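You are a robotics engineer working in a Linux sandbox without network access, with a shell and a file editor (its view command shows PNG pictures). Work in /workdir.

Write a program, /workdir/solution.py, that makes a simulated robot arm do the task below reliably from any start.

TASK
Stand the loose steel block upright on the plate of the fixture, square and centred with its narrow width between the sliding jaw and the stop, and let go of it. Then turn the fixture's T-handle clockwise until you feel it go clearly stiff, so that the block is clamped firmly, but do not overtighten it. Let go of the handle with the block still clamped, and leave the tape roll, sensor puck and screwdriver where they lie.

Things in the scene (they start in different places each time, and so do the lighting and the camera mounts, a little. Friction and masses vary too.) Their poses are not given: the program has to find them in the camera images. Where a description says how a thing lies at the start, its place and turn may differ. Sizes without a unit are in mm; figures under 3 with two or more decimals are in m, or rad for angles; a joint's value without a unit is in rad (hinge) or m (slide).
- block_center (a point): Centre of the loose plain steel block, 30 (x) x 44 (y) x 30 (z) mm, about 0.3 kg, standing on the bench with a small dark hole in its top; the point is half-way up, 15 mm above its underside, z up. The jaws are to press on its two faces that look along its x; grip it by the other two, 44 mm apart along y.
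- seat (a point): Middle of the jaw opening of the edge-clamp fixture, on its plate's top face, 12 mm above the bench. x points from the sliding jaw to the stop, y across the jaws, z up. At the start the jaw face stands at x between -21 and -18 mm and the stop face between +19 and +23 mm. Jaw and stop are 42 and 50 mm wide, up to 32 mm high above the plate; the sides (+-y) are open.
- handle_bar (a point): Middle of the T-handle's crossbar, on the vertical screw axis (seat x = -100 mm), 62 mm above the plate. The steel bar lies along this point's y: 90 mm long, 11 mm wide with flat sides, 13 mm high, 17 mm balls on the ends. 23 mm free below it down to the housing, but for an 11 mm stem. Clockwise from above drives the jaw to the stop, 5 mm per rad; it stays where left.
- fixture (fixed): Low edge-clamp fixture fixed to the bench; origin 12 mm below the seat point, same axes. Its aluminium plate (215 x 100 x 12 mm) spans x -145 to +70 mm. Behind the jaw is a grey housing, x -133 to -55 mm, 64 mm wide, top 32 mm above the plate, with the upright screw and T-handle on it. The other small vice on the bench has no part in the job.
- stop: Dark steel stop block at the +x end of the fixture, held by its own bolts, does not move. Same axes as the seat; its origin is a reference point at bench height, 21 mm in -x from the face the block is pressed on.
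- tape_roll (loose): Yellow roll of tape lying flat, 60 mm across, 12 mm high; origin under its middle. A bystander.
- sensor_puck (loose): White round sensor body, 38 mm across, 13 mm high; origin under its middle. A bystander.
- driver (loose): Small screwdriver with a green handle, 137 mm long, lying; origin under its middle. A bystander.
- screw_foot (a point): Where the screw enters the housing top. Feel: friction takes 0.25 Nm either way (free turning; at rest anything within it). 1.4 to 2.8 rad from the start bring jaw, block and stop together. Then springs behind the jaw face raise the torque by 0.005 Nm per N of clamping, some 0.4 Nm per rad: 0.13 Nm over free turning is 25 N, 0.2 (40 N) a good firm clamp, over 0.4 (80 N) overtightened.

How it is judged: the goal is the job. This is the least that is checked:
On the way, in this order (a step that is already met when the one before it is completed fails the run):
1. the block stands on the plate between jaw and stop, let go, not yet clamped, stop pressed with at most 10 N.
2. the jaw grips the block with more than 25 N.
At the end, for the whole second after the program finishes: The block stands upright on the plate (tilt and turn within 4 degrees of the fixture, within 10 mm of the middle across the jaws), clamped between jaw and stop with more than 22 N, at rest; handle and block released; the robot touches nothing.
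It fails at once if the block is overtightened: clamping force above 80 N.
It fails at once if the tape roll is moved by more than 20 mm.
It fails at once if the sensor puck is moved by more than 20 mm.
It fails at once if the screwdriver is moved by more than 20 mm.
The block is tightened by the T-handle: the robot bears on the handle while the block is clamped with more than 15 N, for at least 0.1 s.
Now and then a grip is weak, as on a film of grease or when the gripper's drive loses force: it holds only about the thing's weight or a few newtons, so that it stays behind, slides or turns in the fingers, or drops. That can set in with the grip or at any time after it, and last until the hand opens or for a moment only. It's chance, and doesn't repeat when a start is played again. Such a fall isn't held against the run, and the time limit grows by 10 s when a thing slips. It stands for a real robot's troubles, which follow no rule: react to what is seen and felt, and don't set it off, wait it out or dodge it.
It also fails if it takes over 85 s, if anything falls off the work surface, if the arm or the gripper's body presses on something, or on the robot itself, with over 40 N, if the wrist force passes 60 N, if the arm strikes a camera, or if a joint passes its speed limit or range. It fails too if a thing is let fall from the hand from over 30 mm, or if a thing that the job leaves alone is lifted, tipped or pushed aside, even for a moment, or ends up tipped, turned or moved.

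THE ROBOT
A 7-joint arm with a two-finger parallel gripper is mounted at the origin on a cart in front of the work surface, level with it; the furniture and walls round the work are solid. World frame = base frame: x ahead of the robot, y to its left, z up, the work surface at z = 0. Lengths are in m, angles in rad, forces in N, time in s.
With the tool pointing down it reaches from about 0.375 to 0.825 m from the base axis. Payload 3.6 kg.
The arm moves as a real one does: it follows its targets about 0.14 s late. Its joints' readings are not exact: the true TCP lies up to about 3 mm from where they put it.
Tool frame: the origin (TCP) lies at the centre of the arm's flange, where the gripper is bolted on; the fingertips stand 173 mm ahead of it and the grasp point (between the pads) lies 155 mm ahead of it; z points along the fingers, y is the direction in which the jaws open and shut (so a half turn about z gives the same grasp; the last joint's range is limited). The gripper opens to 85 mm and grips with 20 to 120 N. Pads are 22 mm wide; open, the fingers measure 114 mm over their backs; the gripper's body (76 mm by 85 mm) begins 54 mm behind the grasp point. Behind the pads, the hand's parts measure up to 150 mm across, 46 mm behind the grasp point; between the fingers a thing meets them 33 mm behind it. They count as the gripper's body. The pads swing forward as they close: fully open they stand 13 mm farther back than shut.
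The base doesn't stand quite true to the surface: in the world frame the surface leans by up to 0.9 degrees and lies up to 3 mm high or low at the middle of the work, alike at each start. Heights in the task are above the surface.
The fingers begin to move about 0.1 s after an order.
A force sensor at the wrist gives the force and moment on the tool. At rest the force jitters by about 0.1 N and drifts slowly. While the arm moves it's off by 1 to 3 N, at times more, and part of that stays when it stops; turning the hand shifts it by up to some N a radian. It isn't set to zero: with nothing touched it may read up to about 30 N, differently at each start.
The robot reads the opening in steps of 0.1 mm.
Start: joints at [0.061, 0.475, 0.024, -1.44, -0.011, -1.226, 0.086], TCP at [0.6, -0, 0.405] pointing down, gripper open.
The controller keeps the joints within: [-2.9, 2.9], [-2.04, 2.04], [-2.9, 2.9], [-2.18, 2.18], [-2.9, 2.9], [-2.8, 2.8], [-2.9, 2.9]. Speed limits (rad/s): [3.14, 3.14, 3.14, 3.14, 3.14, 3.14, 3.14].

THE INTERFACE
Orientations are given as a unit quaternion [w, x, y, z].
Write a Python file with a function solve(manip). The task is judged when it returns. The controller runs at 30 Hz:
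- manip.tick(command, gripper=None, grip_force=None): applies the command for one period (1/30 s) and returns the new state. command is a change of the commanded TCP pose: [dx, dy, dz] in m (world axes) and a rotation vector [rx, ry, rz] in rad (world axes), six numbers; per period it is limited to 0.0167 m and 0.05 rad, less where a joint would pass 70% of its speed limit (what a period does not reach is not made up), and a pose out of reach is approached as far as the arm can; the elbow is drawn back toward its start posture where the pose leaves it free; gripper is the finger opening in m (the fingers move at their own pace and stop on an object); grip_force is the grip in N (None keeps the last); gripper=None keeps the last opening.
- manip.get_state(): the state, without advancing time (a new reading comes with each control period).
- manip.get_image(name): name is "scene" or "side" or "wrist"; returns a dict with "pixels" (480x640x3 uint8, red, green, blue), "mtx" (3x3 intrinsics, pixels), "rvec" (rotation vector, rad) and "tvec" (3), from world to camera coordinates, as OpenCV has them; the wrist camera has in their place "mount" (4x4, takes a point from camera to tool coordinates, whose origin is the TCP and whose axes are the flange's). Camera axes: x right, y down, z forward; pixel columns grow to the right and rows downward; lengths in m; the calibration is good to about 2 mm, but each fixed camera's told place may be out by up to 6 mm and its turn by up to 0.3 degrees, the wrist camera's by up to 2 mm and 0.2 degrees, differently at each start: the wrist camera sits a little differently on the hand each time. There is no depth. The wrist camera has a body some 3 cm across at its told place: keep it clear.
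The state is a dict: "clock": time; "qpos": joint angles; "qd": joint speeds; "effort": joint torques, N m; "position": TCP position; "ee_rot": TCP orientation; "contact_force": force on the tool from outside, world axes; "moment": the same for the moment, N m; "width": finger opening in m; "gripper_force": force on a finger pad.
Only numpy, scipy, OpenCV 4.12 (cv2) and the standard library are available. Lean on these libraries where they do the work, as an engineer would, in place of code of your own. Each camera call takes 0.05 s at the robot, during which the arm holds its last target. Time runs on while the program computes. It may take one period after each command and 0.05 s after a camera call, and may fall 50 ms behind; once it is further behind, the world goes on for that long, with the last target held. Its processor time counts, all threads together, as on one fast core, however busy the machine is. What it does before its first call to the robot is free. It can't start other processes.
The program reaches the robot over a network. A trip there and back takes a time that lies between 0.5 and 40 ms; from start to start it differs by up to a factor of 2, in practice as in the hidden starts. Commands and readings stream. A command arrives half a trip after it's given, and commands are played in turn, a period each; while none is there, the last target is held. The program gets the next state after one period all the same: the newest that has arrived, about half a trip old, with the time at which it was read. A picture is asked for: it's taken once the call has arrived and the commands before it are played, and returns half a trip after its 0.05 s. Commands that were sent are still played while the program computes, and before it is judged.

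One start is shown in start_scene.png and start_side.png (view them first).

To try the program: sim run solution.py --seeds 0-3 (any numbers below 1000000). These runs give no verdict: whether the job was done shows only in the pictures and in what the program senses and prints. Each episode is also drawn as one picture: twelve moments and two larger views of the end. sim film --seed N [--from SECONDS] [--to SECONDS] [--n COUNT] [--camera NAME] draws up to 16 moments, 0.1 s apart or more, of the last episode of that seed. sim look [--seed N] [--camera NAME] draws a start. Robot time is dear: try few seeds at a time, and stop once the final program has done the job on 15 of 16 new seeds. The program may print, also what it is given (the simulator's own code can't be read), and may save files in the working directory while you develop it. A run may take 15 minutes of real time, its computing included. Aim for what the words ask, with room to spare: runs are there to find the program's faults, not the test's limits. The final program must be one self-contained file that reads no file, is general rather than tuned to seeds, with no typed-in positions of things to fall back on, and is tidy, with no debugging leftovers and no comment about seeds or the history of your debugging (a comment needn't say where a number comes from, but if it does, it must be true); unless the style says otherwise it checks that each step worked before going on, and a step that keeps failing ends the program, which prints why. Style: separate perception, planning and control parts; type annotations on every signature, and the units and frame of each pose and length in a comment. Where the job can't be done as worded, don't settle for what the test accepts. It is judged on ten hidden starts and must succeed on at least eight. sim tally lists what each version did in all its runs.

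```bash
cd /workdir; ls -la; sim --help; nproc; python3 -V
```

View /workdir/start_scene.png

View /workdir/start_side.png

```text
total 1060
drwxr-xr-x  3 agent agent   4096 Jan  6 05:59 .
drwxr-xr-x 23 root  root    4096 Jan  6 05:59 ..
drwxr-xr-x  2 agent agent   4096 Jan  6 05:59 pics
-rw-r--r--  1 agent agent 512881 Jan  1  1970 start_scene.png
-rw-r--r--  1 agent agent 555986 Jan  1  1970 start_side.png
usage: sim [-h] {run,look,film,tally} ...

positional arguments:
  {run,look,film,tally}

options:
  -h, --help            show this help message and exit
4
Python 3.13.15
```

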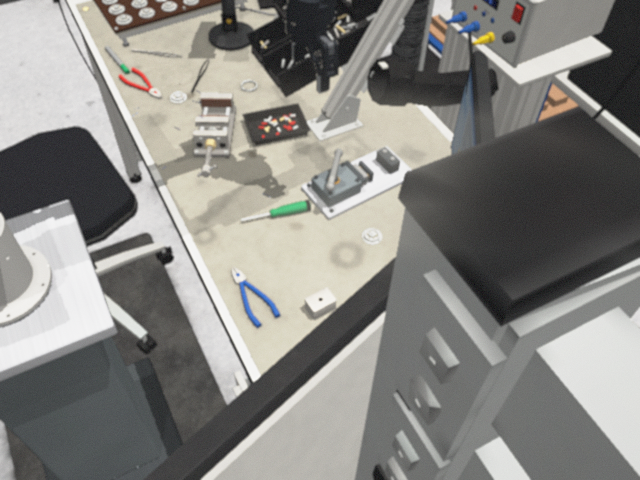

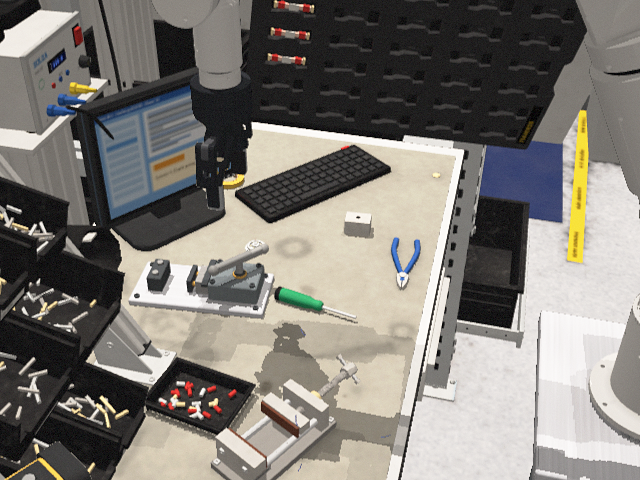

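```bash
cd /workdir; for c in run look film tally; do sim $c --help; done; for s in 0 1 2 3; do sim look --seed $s; done; sim look --seed 0 --camera wrist; ls pics
```

```text
usage: sim run [-h] [--seeds SEEDS] [--film] program

positional arguments:
  program

options:
  -h, --help     show this help message and exit
  --seeds SEEDS
  --film
usage: sim look [-h] [--seed SEED] [--camera CAMERA]

options:
  -h, --help       show this help message and exit
  --seed SEED
  --camera CAMERA
usage: sim film [-h] [--seed SEED] [--from START] [--to STOP] [--n N]
                [--camera CAMERA]

options:
  -h, --help       show this help message and exit
  --seed SEED
  --from START
  --to STOP
  --n N
  --camera CAMERA
usage: sim tally [-h] [program]

positional arguments:
  program

options:
  -h, --help  show this help message and exit
picture: /workdir/pics/look_1.png
picture: /workdir/pics/look_2.png
picture: /workdir/pics/look_3.png
picture: /workdir/pics/look_4.png
picture: /workdir/pics/look_5.png
look_1.png
look_2.png
look_3.png
look_4.png
look_5.png
```

View /workdir/pics/look_1.png

View /workdir/pics/look_2.png

View /workdir/pics/look_3.png

View /workdir/pics/look_5.png

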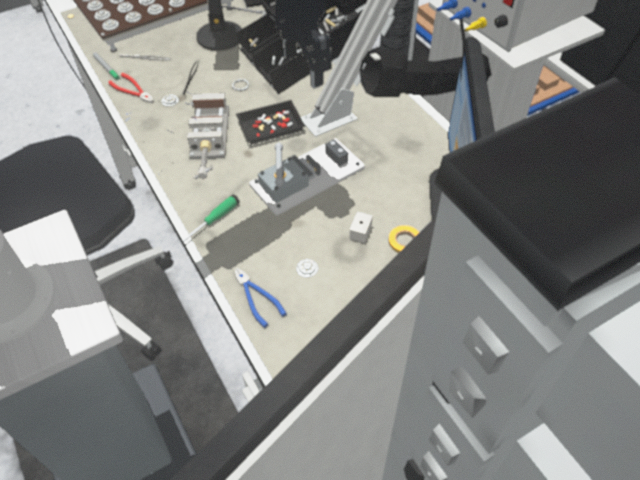

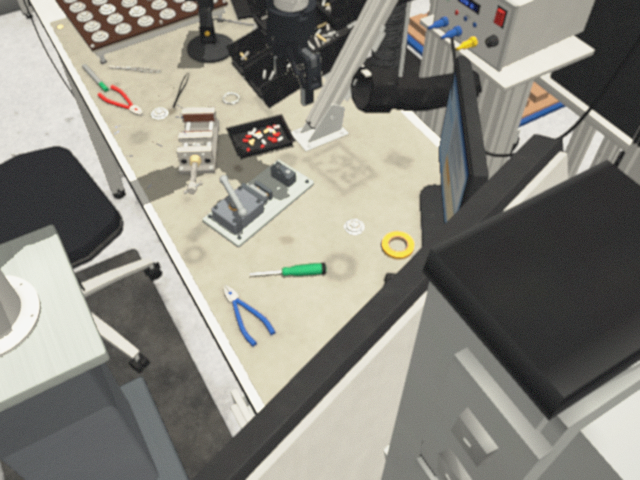

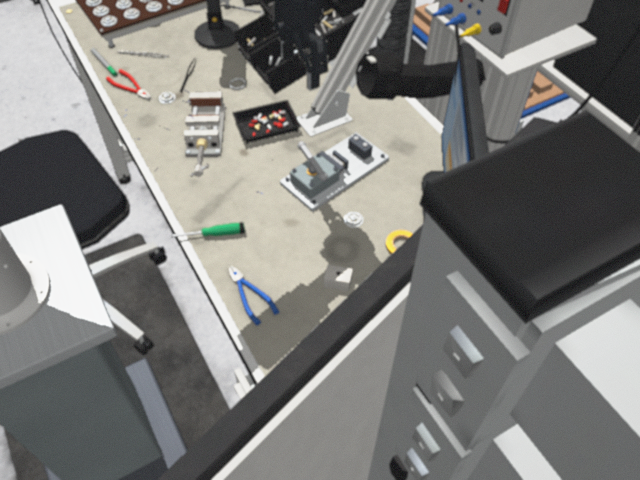

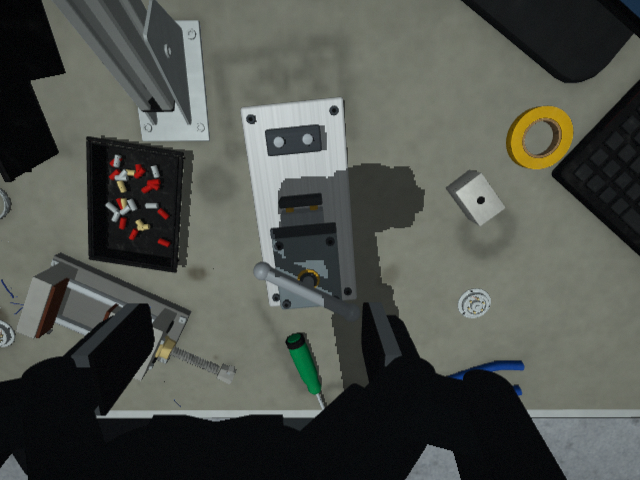

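```bash
cd /workdir; for s in 1 2 3 4 5 6 7 8 9 10 11 12; do sim look --seed $s --camera wrist; done >/dev/null
python3 -c "
import cv2,numpy as np
im=[cv2.imread(f'pics/look_{i}.png') for i in range(6,18)]
cv2.imwrite('m.png',np.vstack([np.hstack(im[i*3:i*3+3]) for i in range(4)]))"
mkdir -p d; cat > probe.py <<'E'
import numpy as np, pickle, time
def solve(manip):
    np.set_printoptions(precision=4,suppress=True)
    print(manip.get_state())
    for n in ('scene','side','wrist'):
        im=manip.get_image(n); print(n,{k:v for k,v in im.items() if k!='pixels'})
    print([a for a in dir(manip) if a[0]!='_'])
E
sim run probe.py --seeds 0
```

View /workdir/m.png

```text
seed 0: ran (1.47 s)
  peaks (forces smoothed over 0.04 s; joint_speed as a share of its limit): {'wrist_N': 0.05, 'joint_speed': 0.0}
  printed:
    {'clock': 0.0, 'qpos': array([ 0.0569,  0.4755,  0.0265, -1.4404, -0.0114, -1.2242,  0.0844]), 'qd': array([-0.0003, -0.001 , -0.0004,  0.0002,  0.0007,  0.0015,  0.0001]), 'effort': array([  0.0142, -48.4215,  -2.2413,  18.962 ,  -1.7001,   0.0387,
             0.0216]), 'position': array([ 0.6004, -0.0009,  0.4044]), 'ee_rot': array([-0.0008,  1.    ,  0.0002,  0.0007]), 'contact_force': array([  6.0871,  11.7998, -19.7712]), 'moment': array([ 0.2166, -0.1531, -0.0258]), 'gripper_force': 0.0, 'width': 0.085455}
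    scene {'mtx': array([[613.4821,   0.    , 318.7662],
           [  0.    , 613.4821, 239.0407],
           [  0.    ,   0.    ,   1.    ]]), 'rvec': array([ 2.4006, -0.661 ,  0.2056]), 'tvec': array([-0.5395,  0.1121,  1.0655])}
    side {'mtx': array([[792.9393,   0.    , 317.3831],
           [  0.    , 792.9393, 227.0765],
           [  0.    ,   0.    ,   1.    ]]), 'rvec': array([ 0.3049, -2.6528,  1.4088]), 'tvec': array([0.4525, 0.235 , 1.1016])}
    wrist {'mtx': array([[356.3221,   0.    , 313.3866],
           [  0.    , 356.3221, 236.8152],
           [  0.    ,   0.    ,   1.    ]]), 'mount': array([[-0.0006, -0.9562, -0.2927,  0.0746],
           [ 1.    , -0.0008,  0.0004,  0.0225],
           [-0.0006, -0.2927,  0.9562,  0.0301],
           [ 0.    ,  0.    ,  0.    ,  1.    ]])}
    ['MotionError', 'get_image', 'get_state', 'tick']
1 run
```

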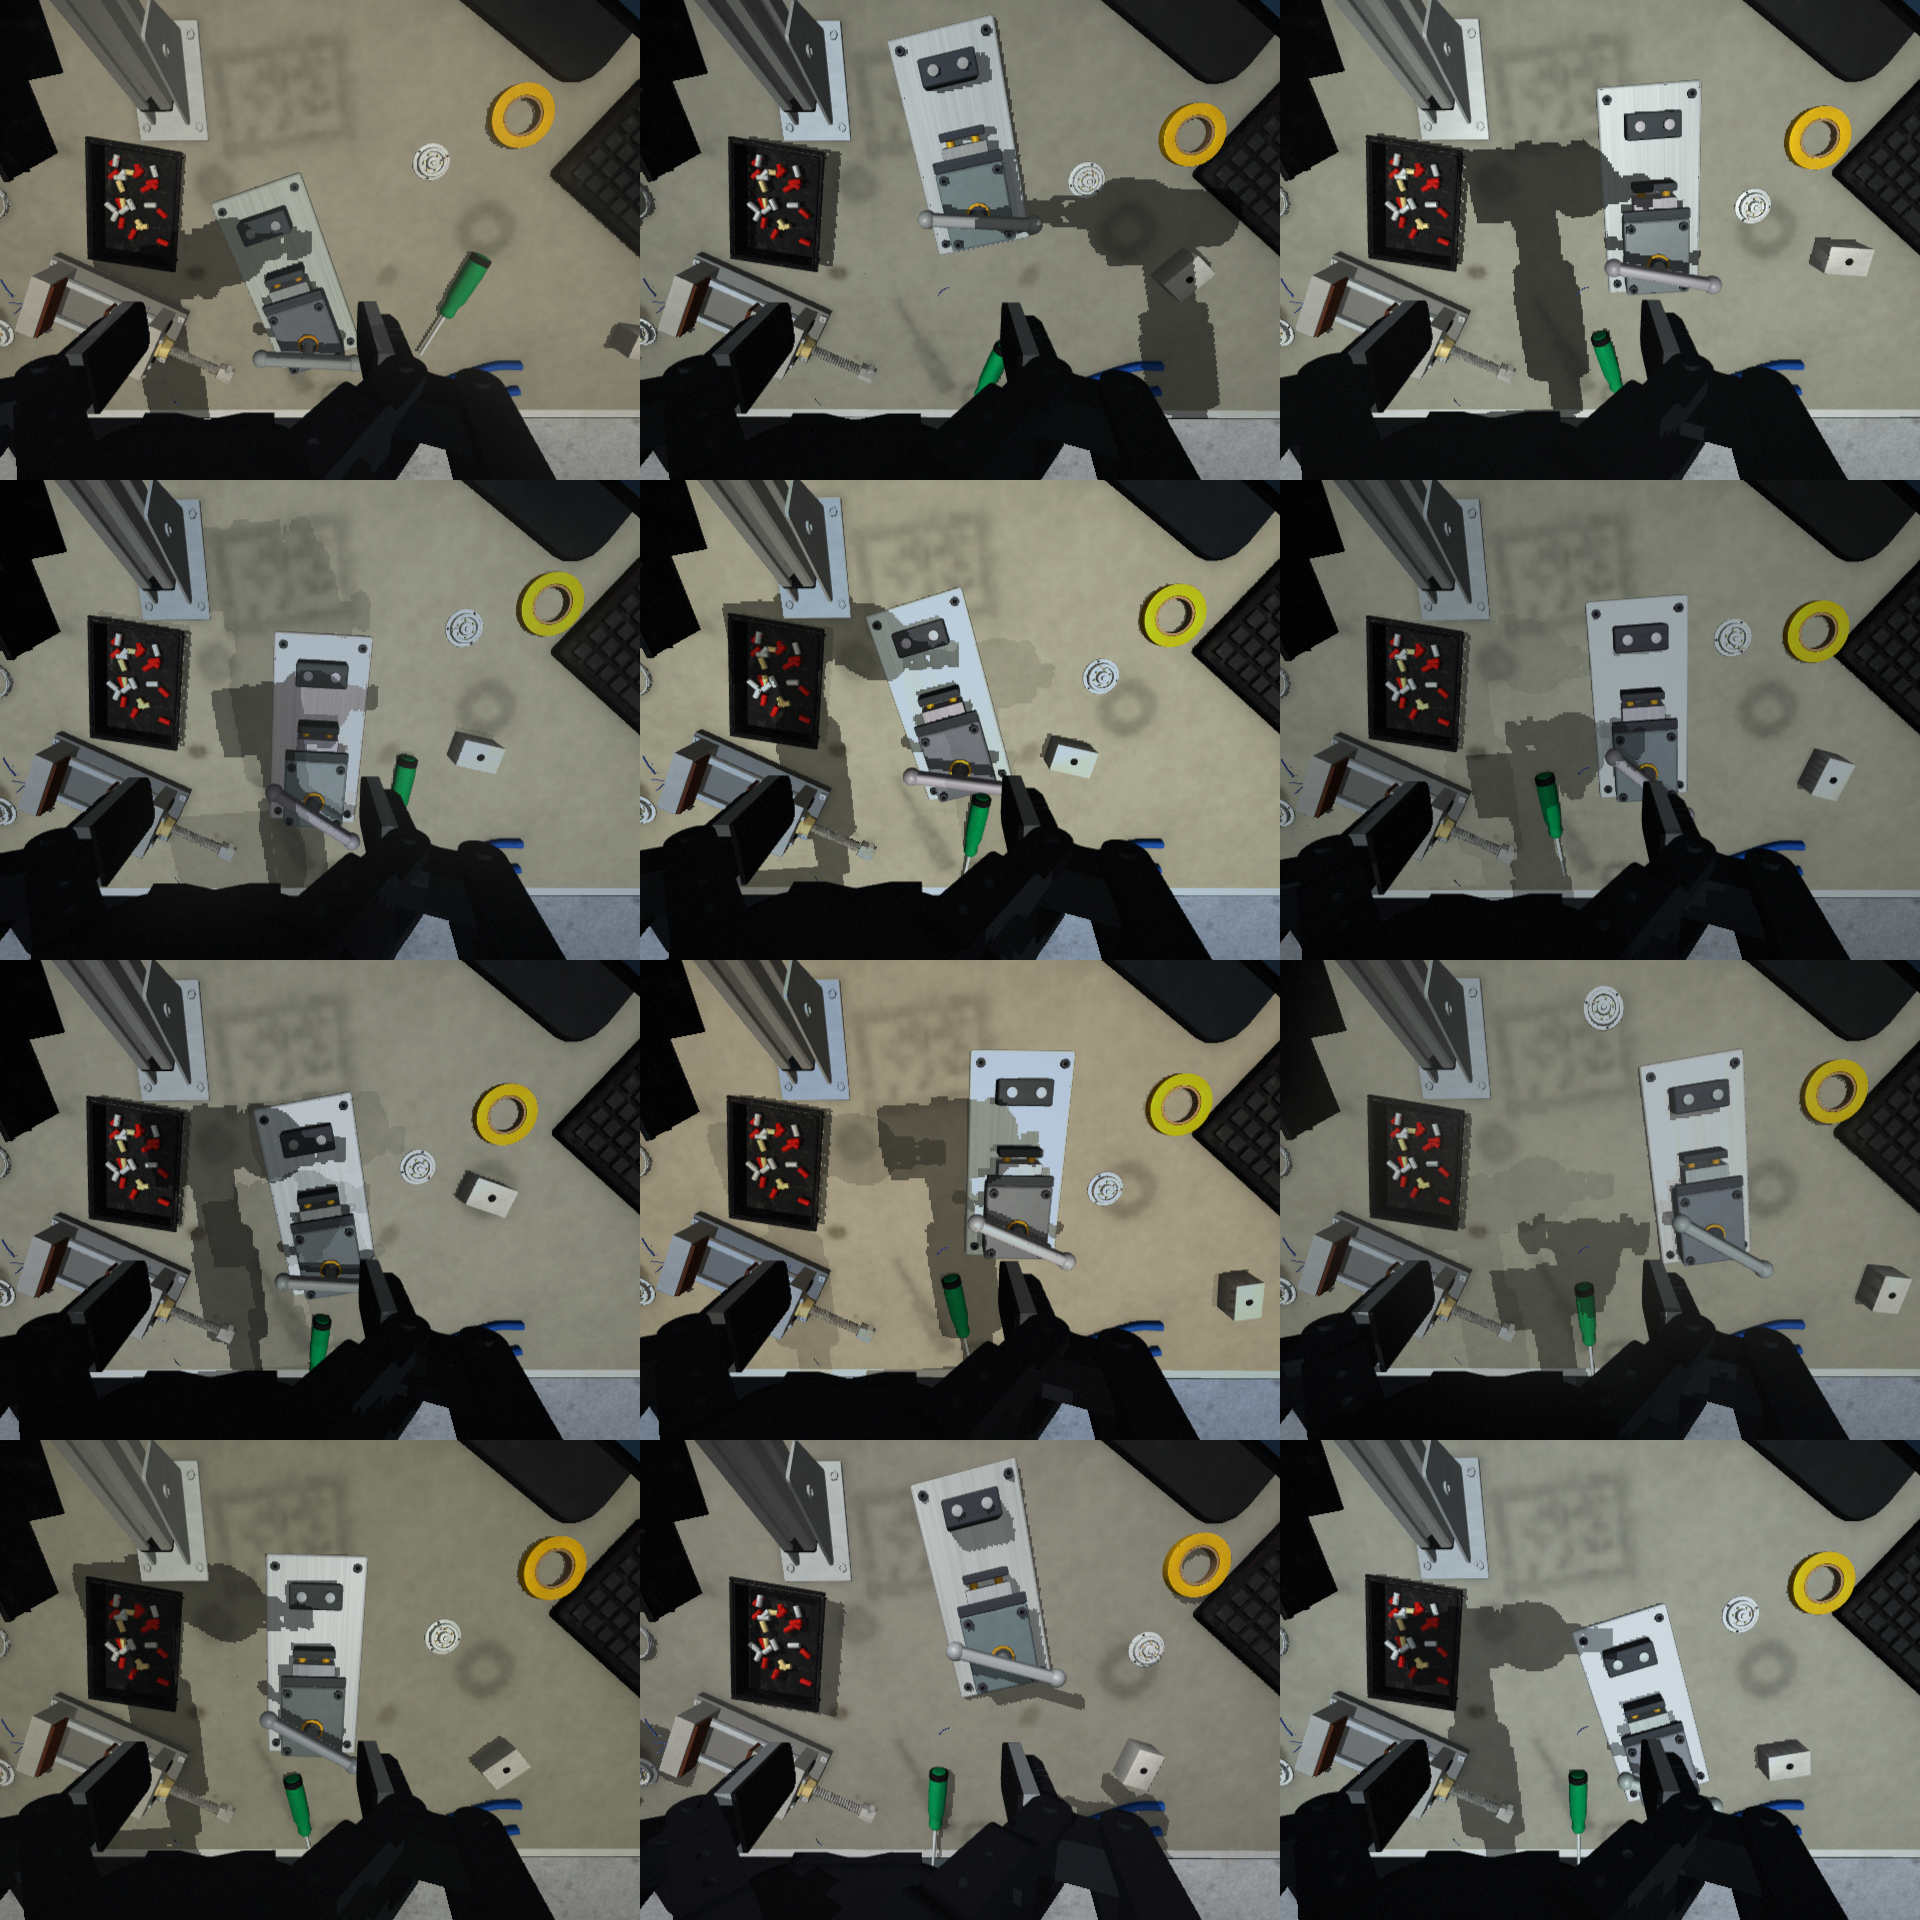

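```bash
cd /workdir; cat > probe.py <<'E'
import numpy as np, pickle, time, cv2
from scipy.spatial.transform import Rotation as R
def rot(s): q=s['ee_rot']; return R.from_quat([*q[1:],q[0]])
def solve(m):
    np.set_printoptions(precision=4,suppress=True)
    s=m.get_state(); p=s['position'].copy(); r=rot(s); out=[]; log=[]
    def go(P,yaw,T,grip=None):
        nonlocal p,r
        R1=R.from_euler('z',yaw)*R.from_euler('x',np.pi); n=int(T*30); dp=np.array(P)-p; dr=(R1*r.inv()).as_rotvec(); last=0
        for i in range(1,n+1):
            u=i/n; u=u*u*(3-2*u); log.append(m.tick(np.r_[dp,dr]*(u-last),grip)); last=u
        p=np.array(P); r=R1
        for i in range(15): log.append(m.tick(np.zeros(6)))
        s=m.get_state(); print(s['clock'],s['position']-p,(rot(s)*r.inv()).as_rotvec(),s['contact_force'],s['moment'],s['qpos'])
    def snap():
        im=m.get_image('wrist'); out.append((im,m.get_state()))
    snap()
    go([.55,-.13,.42],0,1.2); snap()
    go([.56,0,.29],0,1.5); snap()
    go([.50,0,.29],0,.8); snap()
    go([.62,0.0,.28],0,1.2); snap()
    go([.56,-.06,.29],0,1.0); snap()
    go([.52,-.17,.25],0,1.4); snap()
    go([.53,-.02,.30],1.5,2); snap()
    go([.53,-.02,.30],0,2); snap()
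    go([.53,-.02,.30],-1.5,2,0.0); snap()
    pickle.dump((out,log),open('d/probe0.pkl','wb'))
E
sim run probe.py --seeds 0; python3 -c "
import pickle,cv2,numpy as np
o,l=pickle.load(open('d/probe0.pkl','rb'))
im=[a['pixels'][...,::-1] for a,b in o][1:]
cv2.imwrite('m.png',np.vstack([np.hstack(im[i*3:i*3+3]) for i in range(3)]))"
```

View /workdir/m.png

```text
seed 0: ran (19.51 s)
  peaks (forces smoothed over 0.04 s; joint_speed as a share of its limit): {'wrist_N': 1.36, 'joint_speed': 0.32}
  printed:
    1.7583 [-0.0005  0.0008  0.0002] [-0.0009  0.0015 -0.0009] [  6.229   11.836  -20.0636] [ 0.2294 -0.1597 -0.0233] [-0.1334  0.4044 -0.0232 -1.5129  0.0085 -1.2257 -0.1563]
    3.8167 [-0.0004 -0.0018  0.0003] [-0.0025  0.0015 -0.0048] [  6.4976  11.9187 -19.8127] [ 0.215  -0.1572 -0.0214] [ 0.0843  0.5198 -0.0073 -1.6988  0.0016 -0.9247  0.0822]
    5.175 [-0.0005  0.0008  0.0003] [-0.0016  0.0019 -0.0005] [  5.8751  11.6951 -19.929 ] [ 0.2223 -0.1513 -0.0245] [ 0.1274  0.429  -0.0445 -1.8589  0.0227 -0.8562  0.0729]
    6.9417 [-0.0004  0.0009  0.0003] [-0.0015  0.0011 -0.0004] [  5.8564  12.033  -19.9248] [ 0.2319 -0.1461 -0.0238] [ 0.0703  0.6292  0.0082 -1.5286 -0.0074 -0.9851  0.0818]
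    8.5 [-0.0005  0.0006  0.0002] [-0.0015  0.0019 -0.0008] [  6.2723  12.0142 -19.7977] [ 0.2212 -0.1573 -0.0217] [-0.0081  0.5281 -0.0229 -1.686   0.0125 -0.9296 -0.0342]
    10.4583 [-0.0003  0.0011  0.0003] [-0.0015  0.0014  0.0001] [  6.0461  11.8865 -19.5963] [ 0.2311 -0.1497 -0.024 ] [-0.2017  0.5588 -0.04   -1.7637  0.0265 -0.8207 -0.2534]
    13.025 [-0.0007  0.0004  0.0008] [-0.0019 -0.0026 -0.001 ] [  1.1326   8.1837 -19.9211] [ 0.2312 -0.2093 -0.0823] [-0.0982  0.425   0.1979 -1.8208 -0.1061 -0.9035 -1.3505]
    15.5833 [ 0.0008  0.0013 -0.0003] [-0.0017  0.0017 -0.0006] [  6.1232  11.4923 -19.8225] [ 0.2191 -0.167  -0.023 ] [ 0.1707  0.4951 -0.1664 -1.7349  0.0969 -0.9215 -0.0339]
    18.1417 [0.0003 0.001  0.    ] [ 0.001   0.0011 -0.0001] [  9.5607   6.9128 -19.4946] [ 0.2773 -0.148   0.0837] [ 0.2775  0.5377 -0.3259 -1.7     0.2059 -0.9387  1.3725]
seed 0 drawn, picture: /workdir/pics/film_2_0.png
1 run
```

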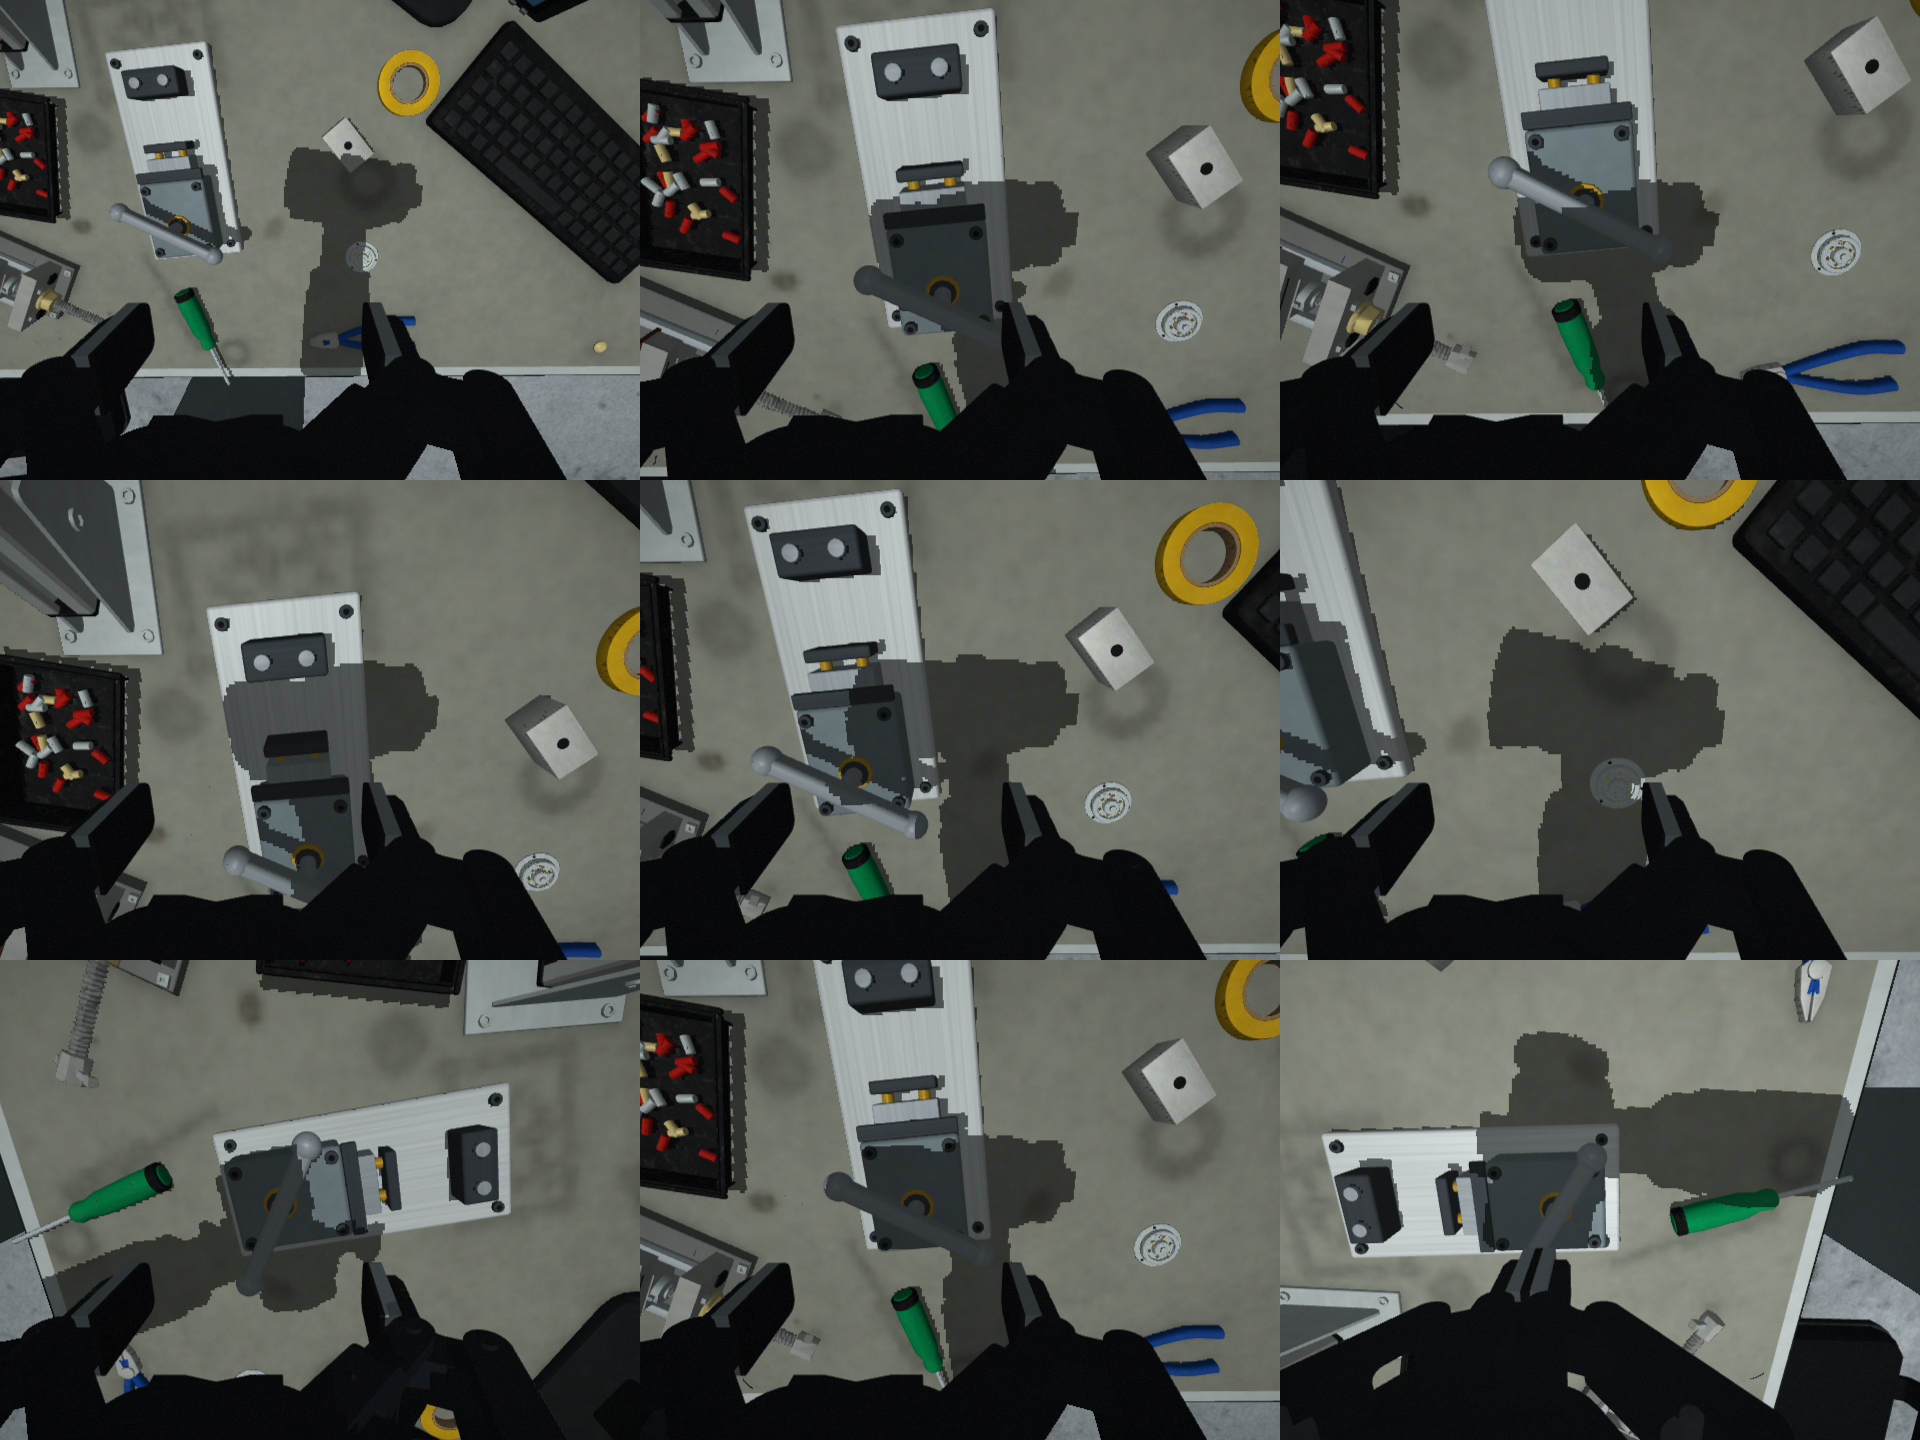

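```bash
cd /workdir; cat > g.py <<'E'
import pickle,cv2,numpy as np
from scipy.spatial.transform import Rotation as R
np.set_printoptions(precision=4,suppress=True,linewidth=160)
o,l=pickle.load(open('d/probe0.pkl','rb'))
def cam(im,s):
    q=s['ee_rot'];T=np.eye(4);T[:3,:3]=R.from_quat([*q[1:],q[0]]).as_matrix();T[:3,3]=s['position'];return T@im['mount']
def ray(i,uv):
    im,s=o[i];T=cam(im,s);d=T[:3,:3]@np.linalg.inv(im['mtx'])@np.r_[uv,1];return T[:3,3],d/np.linalg.norm(d)
def back(i,uv,z):
    c,d=ray(i,uv);return c+d*(z-c[2])/d[2]
def tri(obs):
    A=0;b=0
    for i,uv in obs:
        c,d=ray(i,uv);P=np.eye(3)-np.outer(d,d);A=A+P;b=b+P@c
    return np.linalg.solve(A,b)
if __name__=='__main__':
    a=back(2,(196,27),.012);b=back(2,(355,8),.012);print(a,b,np.linalg.norm(a-b))
    print(back(7,(215,175),.012),back(7,(508,123),.012),back(7,(510,252),.012))
    print('hole',tri([(1,(348,145)),(2,(566,168)),(3,(592,66)),(4,(563,263)),(5,(477,170)),(6,(302,101))]))
    ims=[o[i][0]['pixels'][...,::-1] for i in (2,5,7,9)]
    cr=[ims[0][0:360,170:400],ims[1][0:360,90:320],np.rot90(ims[2][100:330,180:540]),np.rot90(ims[3][120:350,20:380],3)]
    cv2.imwrite('m.png',cv2.resize(np.hstack([(255*(c/255)**.6).astype('uint8') for c in cr]),None,fx=2.2,fy=2.2,interpolation=cv2.INTER_CUBIC))
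    for s in l[::6]:
        q=s['ee_rot'];r=R.from_quat([*q[1:],q[0]]);m=r.as_matrix()
        if s['clock']>10:print(round(s['clock'],2),round(np.arctan2(m[1,0],m[0,0]),2),s['contact_force'],r.inv().apply(s['contact_force']),s['moment'],s['width'])
E
python3 g.py; python3 -c "import matplotlib"
```

View /workdir/m.png

```text
[0.6932 0.0472 0.012 ] [ 0.703  -0.0505  0.012 ] 0.09816507476676917
[0.4851 0.0247 0.012 ] [0.6932 0.0453 0.012 ] [ 0.703  -0.0506  0.012 ]
hole [ 0.6077 -0.1864  0.0304]
10.19 -0.0 [  6.2599  12.2614 -19.6374] [  6.2842 -12.2933  19.6097] [ 0.23   -0.1522 -0.0206] 0.085455
10.39 0.0 [  6.1083  12.0412 -20.1393] [  6.1371 -12.0718  20.1122] [ 0.2299 -0.1592 -0.0243] 0.085455
10.66 0.0 [  6.5241  11.62   -19.617 ] [  6.5686 -11.6418  19.5892] [ 0.221  -0.1573 -0.0231] 0.085455
10.86 0.04 [  5.4211  11.333  -20.2171] [  5.9933 -11.1028  20.1833] [ 0.2109 -0.1489 -0.0252] 0.085455
11.06 0.15 [  5.8044  11.7549 -19.7366] [  7.5641 -10.7603  19.7079] [ 0.1996 -0.1521 -0.0409] 0.085455
11.26 0.32 [  4.1372  10.9936 -19.5648] [ 7.3889 -9.1756 19.544 ] [ 0.2014 -0.1612 -0.0491] 0.085455
11.46 0.52 [  4.3642  11.0063 -20.6245] [ 9.2702 -7.4164 20.6062] [ 0.2075 -0.1769 -0.0647] 0.085455
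11.66 0.74 [  3.1423  10.3957 -19.0032] [ 9.3376 -5.5882 18.9907] [ 0.2127 -0.1842 -0.0741] 0.085455
11.86 0.96 [  1.202    9.9365 -19.2999] [ 8.8339 -4.7356 19.2925] [ 0.2134 -0.1923 -0.0778] 0.085455
12.06 1.16 [  1.6432  10.7185 -20.4119] [10.4954 -2.7654 20.4067] [ 0.2261 -0.2018 -0.0817] 0.085455
12.26 1.33 [  1.1331  10.4997 -19.8154] [10.471  -1.4132 19.8126] [ 0.2395 -0.2005 -0.0803] 0.085455
12.46 1.44 [  0.4487   9.4297 -19.4703] [ 9.4232 -0.703  19.4659] [ 0.233  -0.2159 -0.0822] 0.085455
12.66 1.5 [  1.244    8.7144 -19.4611] [ 8.8235  0.6377 19.4413] [ 0.2379 -0.2244 -0.0779] 0.085455
12.86 1.5 [  0.9064   8.6209 -20.0219] [ 8.6997  0.2905 20.0062] [ 0.2377 -0.212  -0.0844] 0.085455
13.12 1.5 [  0.9592   8.5645 -19.711 ] [ 8.6486  0.2616 19.6959] [ 0.2224 -0.2018 -0.0763] 0.085455
13.32 1.48 [  1.0912   8.2332 -19.8741] [ 8.3258  0.2818 19.8634] [ 0.2207 -0.2038 -0.0789] 0.085455
13.52 1.41 [  0.6961   9.76   -19.7077] [ 9.7695 -0.9619 19.6918] [ 0.236  -0.2021 -0.084 ] 0.085455
13.72 1.27 [  0.9731  10.0093 -20.1303] [ 9.8648 -2.1194 20.1136] [ 0.2258 -0.2032 -0.0775] 0.085455
13.92 1.08 [  1.0696   9.6487 -20.0545] [ 9.0302 -3.657  20.0377] [ 0.2091 -0.1919 -0.0803] 0.085455
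14.12 0.87 [  2.6601  10.7606 -19.4437] [ 9.9354 -4.9831 19.4263] [ 0.2124 -0.1822 -0.0783] 0.085455
14.32 0.64 [  2.9386  11.6095 -19.481 ] [ 9.3304 -7.5569 19.4619] [ 0.2154 -0.1733 -0.0683] 0.085455
14.52 0.43 [  4.1991  12.2828 -19.471 ] [ 8.9433 -9.448  19.4518] [ 0.2152 -0.1695 -0.0514] 0.085455
14.72 0.24 [  4.8536  11.4123 -19.7756] [ 7.452  -9.9464 19.7587] [ 0.2206 -0.1615 -0.0458] 0.085455
14.92 0.1 [  5.6029  11.3475 -20.3087] [  6.6929 -10.7705  20.2929] [ 0.2195 -0.159  -0.0355] 0.085455
15.12 0.02 [  5.8438  11.8829 -19.6931] [  6.0507 -11.8062  19.6767] [ 0.2259 -0.1497 -0.0284] 0.085455
15.32 -0.0 [  6.0586  11.6348 -19.7689] [  6.0581 -11.6556  19.7568] [ 0.2182 -0.1563 -0.03  ] 0.085455
15.52 -0.0 [  5.6239  11.4898 -19.7945] [  5.6492 -11.5226  19.7682] [ 0.2148 -0.142  -0.0188] 0.085455
15.78 -0.0 [  6.1951  11.9809 -20.2709] [  6.2206 -12.0352  20.231 ] [ 0.2189 -0.1679 -0.0265] 0.083025
15.97 -0.04 [  6.1035  12.4795 -20.1704] [  5.5845 -12.7841  20.13  ] [ 0.2471 -0.1556 -0.0154] 0.05535
16.18 -0.16 [  6.5992  11.6082 -19.692 ] [  4.723  -12.5232  19.6708] [ 0.2185 -0.1554 -0.0137] 0.024165
16.38 -0.32 [  6.9002  10.6715 -20.0716] [  3.1792 -12.3152  20.0646] [ 0.2336 -0.1493  0.0047] 0.0
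16.57 -0.52 [  7.719   10.7709 -19.9962] [  1.3236 -13.1879  19.9943] [ 0.2375 -0.1393  0.031 ] 0.0
16.77 -0.74 [  8.3121  10.3142 -19.587 ] [ -0.8276 -13.2163  19.59  ] [ 0.2477 -0.1447  0.0345] 0.0
16.98 -0.96 [  8.8122   9.315  -19.7883] [ -2.5846 -12.5475  19.796 ] [ 0.2554 -0.1316  0.0598] 0.0
17.18 -1.17 [  9.4382   8.6966 -19.5639] [ -4.2439 -12.0928  19.5758] [ 0.2645 -0.1332  0.0662] 0.0
17.38 -1.33 [  9.6115   7.4429 -20.4279] [ -4.941  -11.0813  20.4418] [ 0.2641 -0.1373  0.0864] 0.0
17.57 -1.45 [  9.2187   7.5928 -20.4345] [ -6.3735 -10.0662  20.4513] [ 0.2739 -0.1385  0.0856] 0.0
17.77 -1.5 [  9.5056   7.376  -19.9238] [ -6.5988 -10.0625  19.9229] [ 0.287  -0.1377  0.088 ] 0.0
17.98 -1.5 [  9.3551   7.3984 -19.5686] [-6.6929 -9.9068 19.551 ] [ 0.278  -0.1437  0.0846] 0.0
Traceback (most recent call last):
  File "<string>", line 1, in <module>
    import matplotlib
ModuleNotFoundError: No module named 'matplotlib'
```

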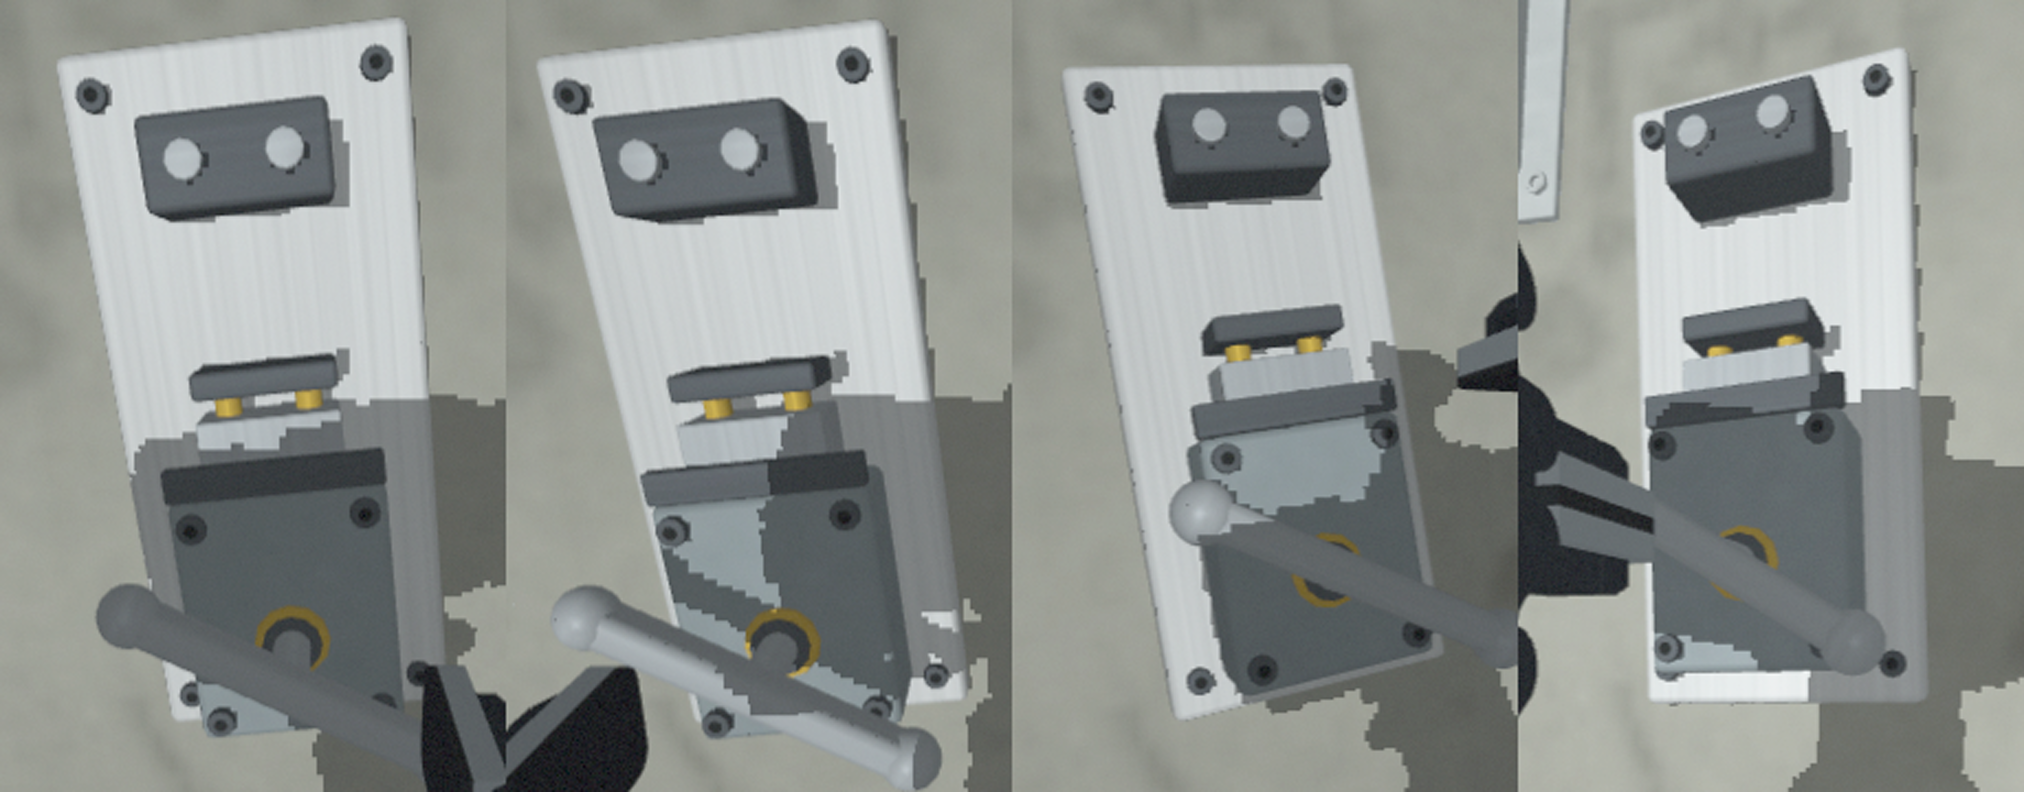

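```bash
cd /workdir; cat > g2.py <<'E'
from g import *
from scipy.optimize import least_squares
def px(i,p):
    x,y=(np.array(p,float)+.5)/2.2-.5
    if i==2: return (x+170,y)
    if i==5: return (x-230+90,y)
    if i==7: x-=460; return (180+359-y,100+x)
    if i==9: x-=690; return (20+y,120+229-x)
F=dict(
cFL={2:(57,60),5:(537,61),7:(1062,67),9:(1632,115)},cFR={2:(406,16),5:(883,19),7:(1352,64),9:(1905,46)},
cBL={2:(173,722),7:(1174,720),9:(1649,701)},cBR={5:(967,698),7:(1443,654),9:(1927,701)},
sFL={2:(90,96),5:(568,96),7:(1098,97),9:(1651,133)},sFR={2:(375,62),5:(851,63),7:(1336,90),9:(1876,78)},
sBL={2:(190,693),7:(1200,682)},sBR={2:(419,673),5:(935,676),9:(1892,663)},
bL={2:(182,159),5:(637,160),7:(1208,124),9:(1691,130)},bR={2:(284,147),5:(739,148),7:(1294,122),9:(1772,111)},
stFL={2:(134,118),5:(593,119),7:(1163,94),9:(1664,113)},stFR={2:(327,95),5:(785,97),7:(1319,90),9:(1814,74)},
stBL={2:(145,212),5:(613,213),7:(1171,175),9:(1667,183)},stBR={2:(332,189),5:(799,194),7:(1330,165),9:(1817,148)},
stBLlow={7:(1166,203),9:(1697,224),2:(168,221)},
jFL={2:(189,377),5:(667,378),7:(1213,318),9:(1682,318)},jBL={2:(192,402),5:(672,403),7:(1216,341),9:(1684,344)},jBR={2:(337,386),5:(814,387),7:(1343,327),9:(1809,322)},
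hFL={2:(189,531),5:(670,532),7:(1227,458),9:(1659,444)},hFR={2:(365,514),5:(844,516),7:(1386,434),9:(1817,427)},hBL={2:(220,723),5:(714,723),7:(1263,671),9:(1665,648)},
wFL={2:(161,471),5:(640,473),7:(1192,407),9:(1646,399)},wFR={2:(384,448),5:(864,450),7:(1394,380),9:(1843,372)},wBL={2:(164,505),5:(648,506),7:(1197,440)},
ring={2:(292,641),5:(782,643),7:(1327,571),9:(1743,562)},ballL={2:(128,616),5:(585,618),7:(1201,513)},ballR={5:(912,758),9:(1855,641)})
names=list(F);V=[2,5,7,9]
X0=np.array([tri([(i,px(i,p)) for i,p in F[n].items()]) for n in names])
def res(v):
    X=v[24:].reshape(-1,3);r=[]
    for k,n in enumerate(names):
        for i,p in F[n].items():
            d=v[V.index(i)*6:][:6];T=cam(*o[i]);c=(X[k]-T[:3,3]-d[:3])@T[:3,:3];c=R.from_rotvec(d[3:]).apply(c);u=o[i][0]['mtx']@c;r+=list(u[:2]/u[2]-px(i,p))
    return np.r_[r,v[:24]*np.tile([200]*3+[100]*3,4)]
s=least_squares(res,np.r_[np.zeros(24),X0.ravel()]);print(np.std(s.fun),s.x[:24].reshape(4,6));X=s.x[24:].reshape(-1,3)
M=np.array([[70,50,0],[70,-50,0],[-145,50,0],[-145,-50,0]])/1e3
r,_=R.align_vectors(X[:4]-X[:4].mean(0),M-M.mean(0));print(r.as_rotvec(),X[:4].mean(0)-r.apply(M.mean(0)))
sc=.215/np.linalg.norm(X[:2].mean(0)-X[2:4].mean(0));print(sc)
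for n,x in zip(names,(r.inv().apply(X-X[:4].mean(0))*sc+M.mean(0))*1e3):print(n,x.round(1))
E
python3 g2.py
```

```text
0.31570371422384086 [[-0.0005 -0.0009  0.0004 -0.0017  0.0002 -0.001 ]
 [-0.      0.0002  0.0003 -0.0015 -0.0004  0.0009]
 [ 0.0004  0.0008 -0.0003 -0.0001 -0.0004  0.001 ]
 [ 0.0002 -0.0001 -0.0004  0.0005 -0.0032 -0.0018]]
[ 0.0058 -0.0062  0.096 ] [ 0.6302 -0.0088  0.0129]
1.017909852608967
cFL [69.6 49.7 -0.2]
cFR [ 70.4 -49.7   0.2]
cBL [-144.7   50.1    0.2]
cBR [-145.3  -50.1   -0.2]
sFL [58.7 40.9  4. ]
sFR [ 59.1 -39.9   4.7]
sBL [-132.2   40.7    4.8]
sBR [-132.3  -40.1    5.4]
bL [35.8 13.9 33.4]
bR [ 35.9 -12.4  33.5]
stFL [47.2 25.  28.2]
stFR [ 47.7 -24.7  28. ]
stBL [24.8 26.  26.6]
stBR [ 25.  -24.3  27.8]
stBLlow [24.1 24.6  2.7]
jFL [-19.5  21.   27.9]
jBL [-26.7  21.3  26.8]
jBR [-26.3 -20.2  27.2]
hFL [-61.8  25.8  37.8]
hFR [-62.  -24.6  38. ]
hBL [-125.1   25.9   37.6]
wFL [-45.1  32.6  32. ]
wFR [-44.9 -32.1  32.5]
wBL [-55.   32.8  32.3]
ring [-100.2    0.5   36.1]
ballL [-74.9  40.1  64.8]
ballR [-124.8  -38.9   65.6]
```

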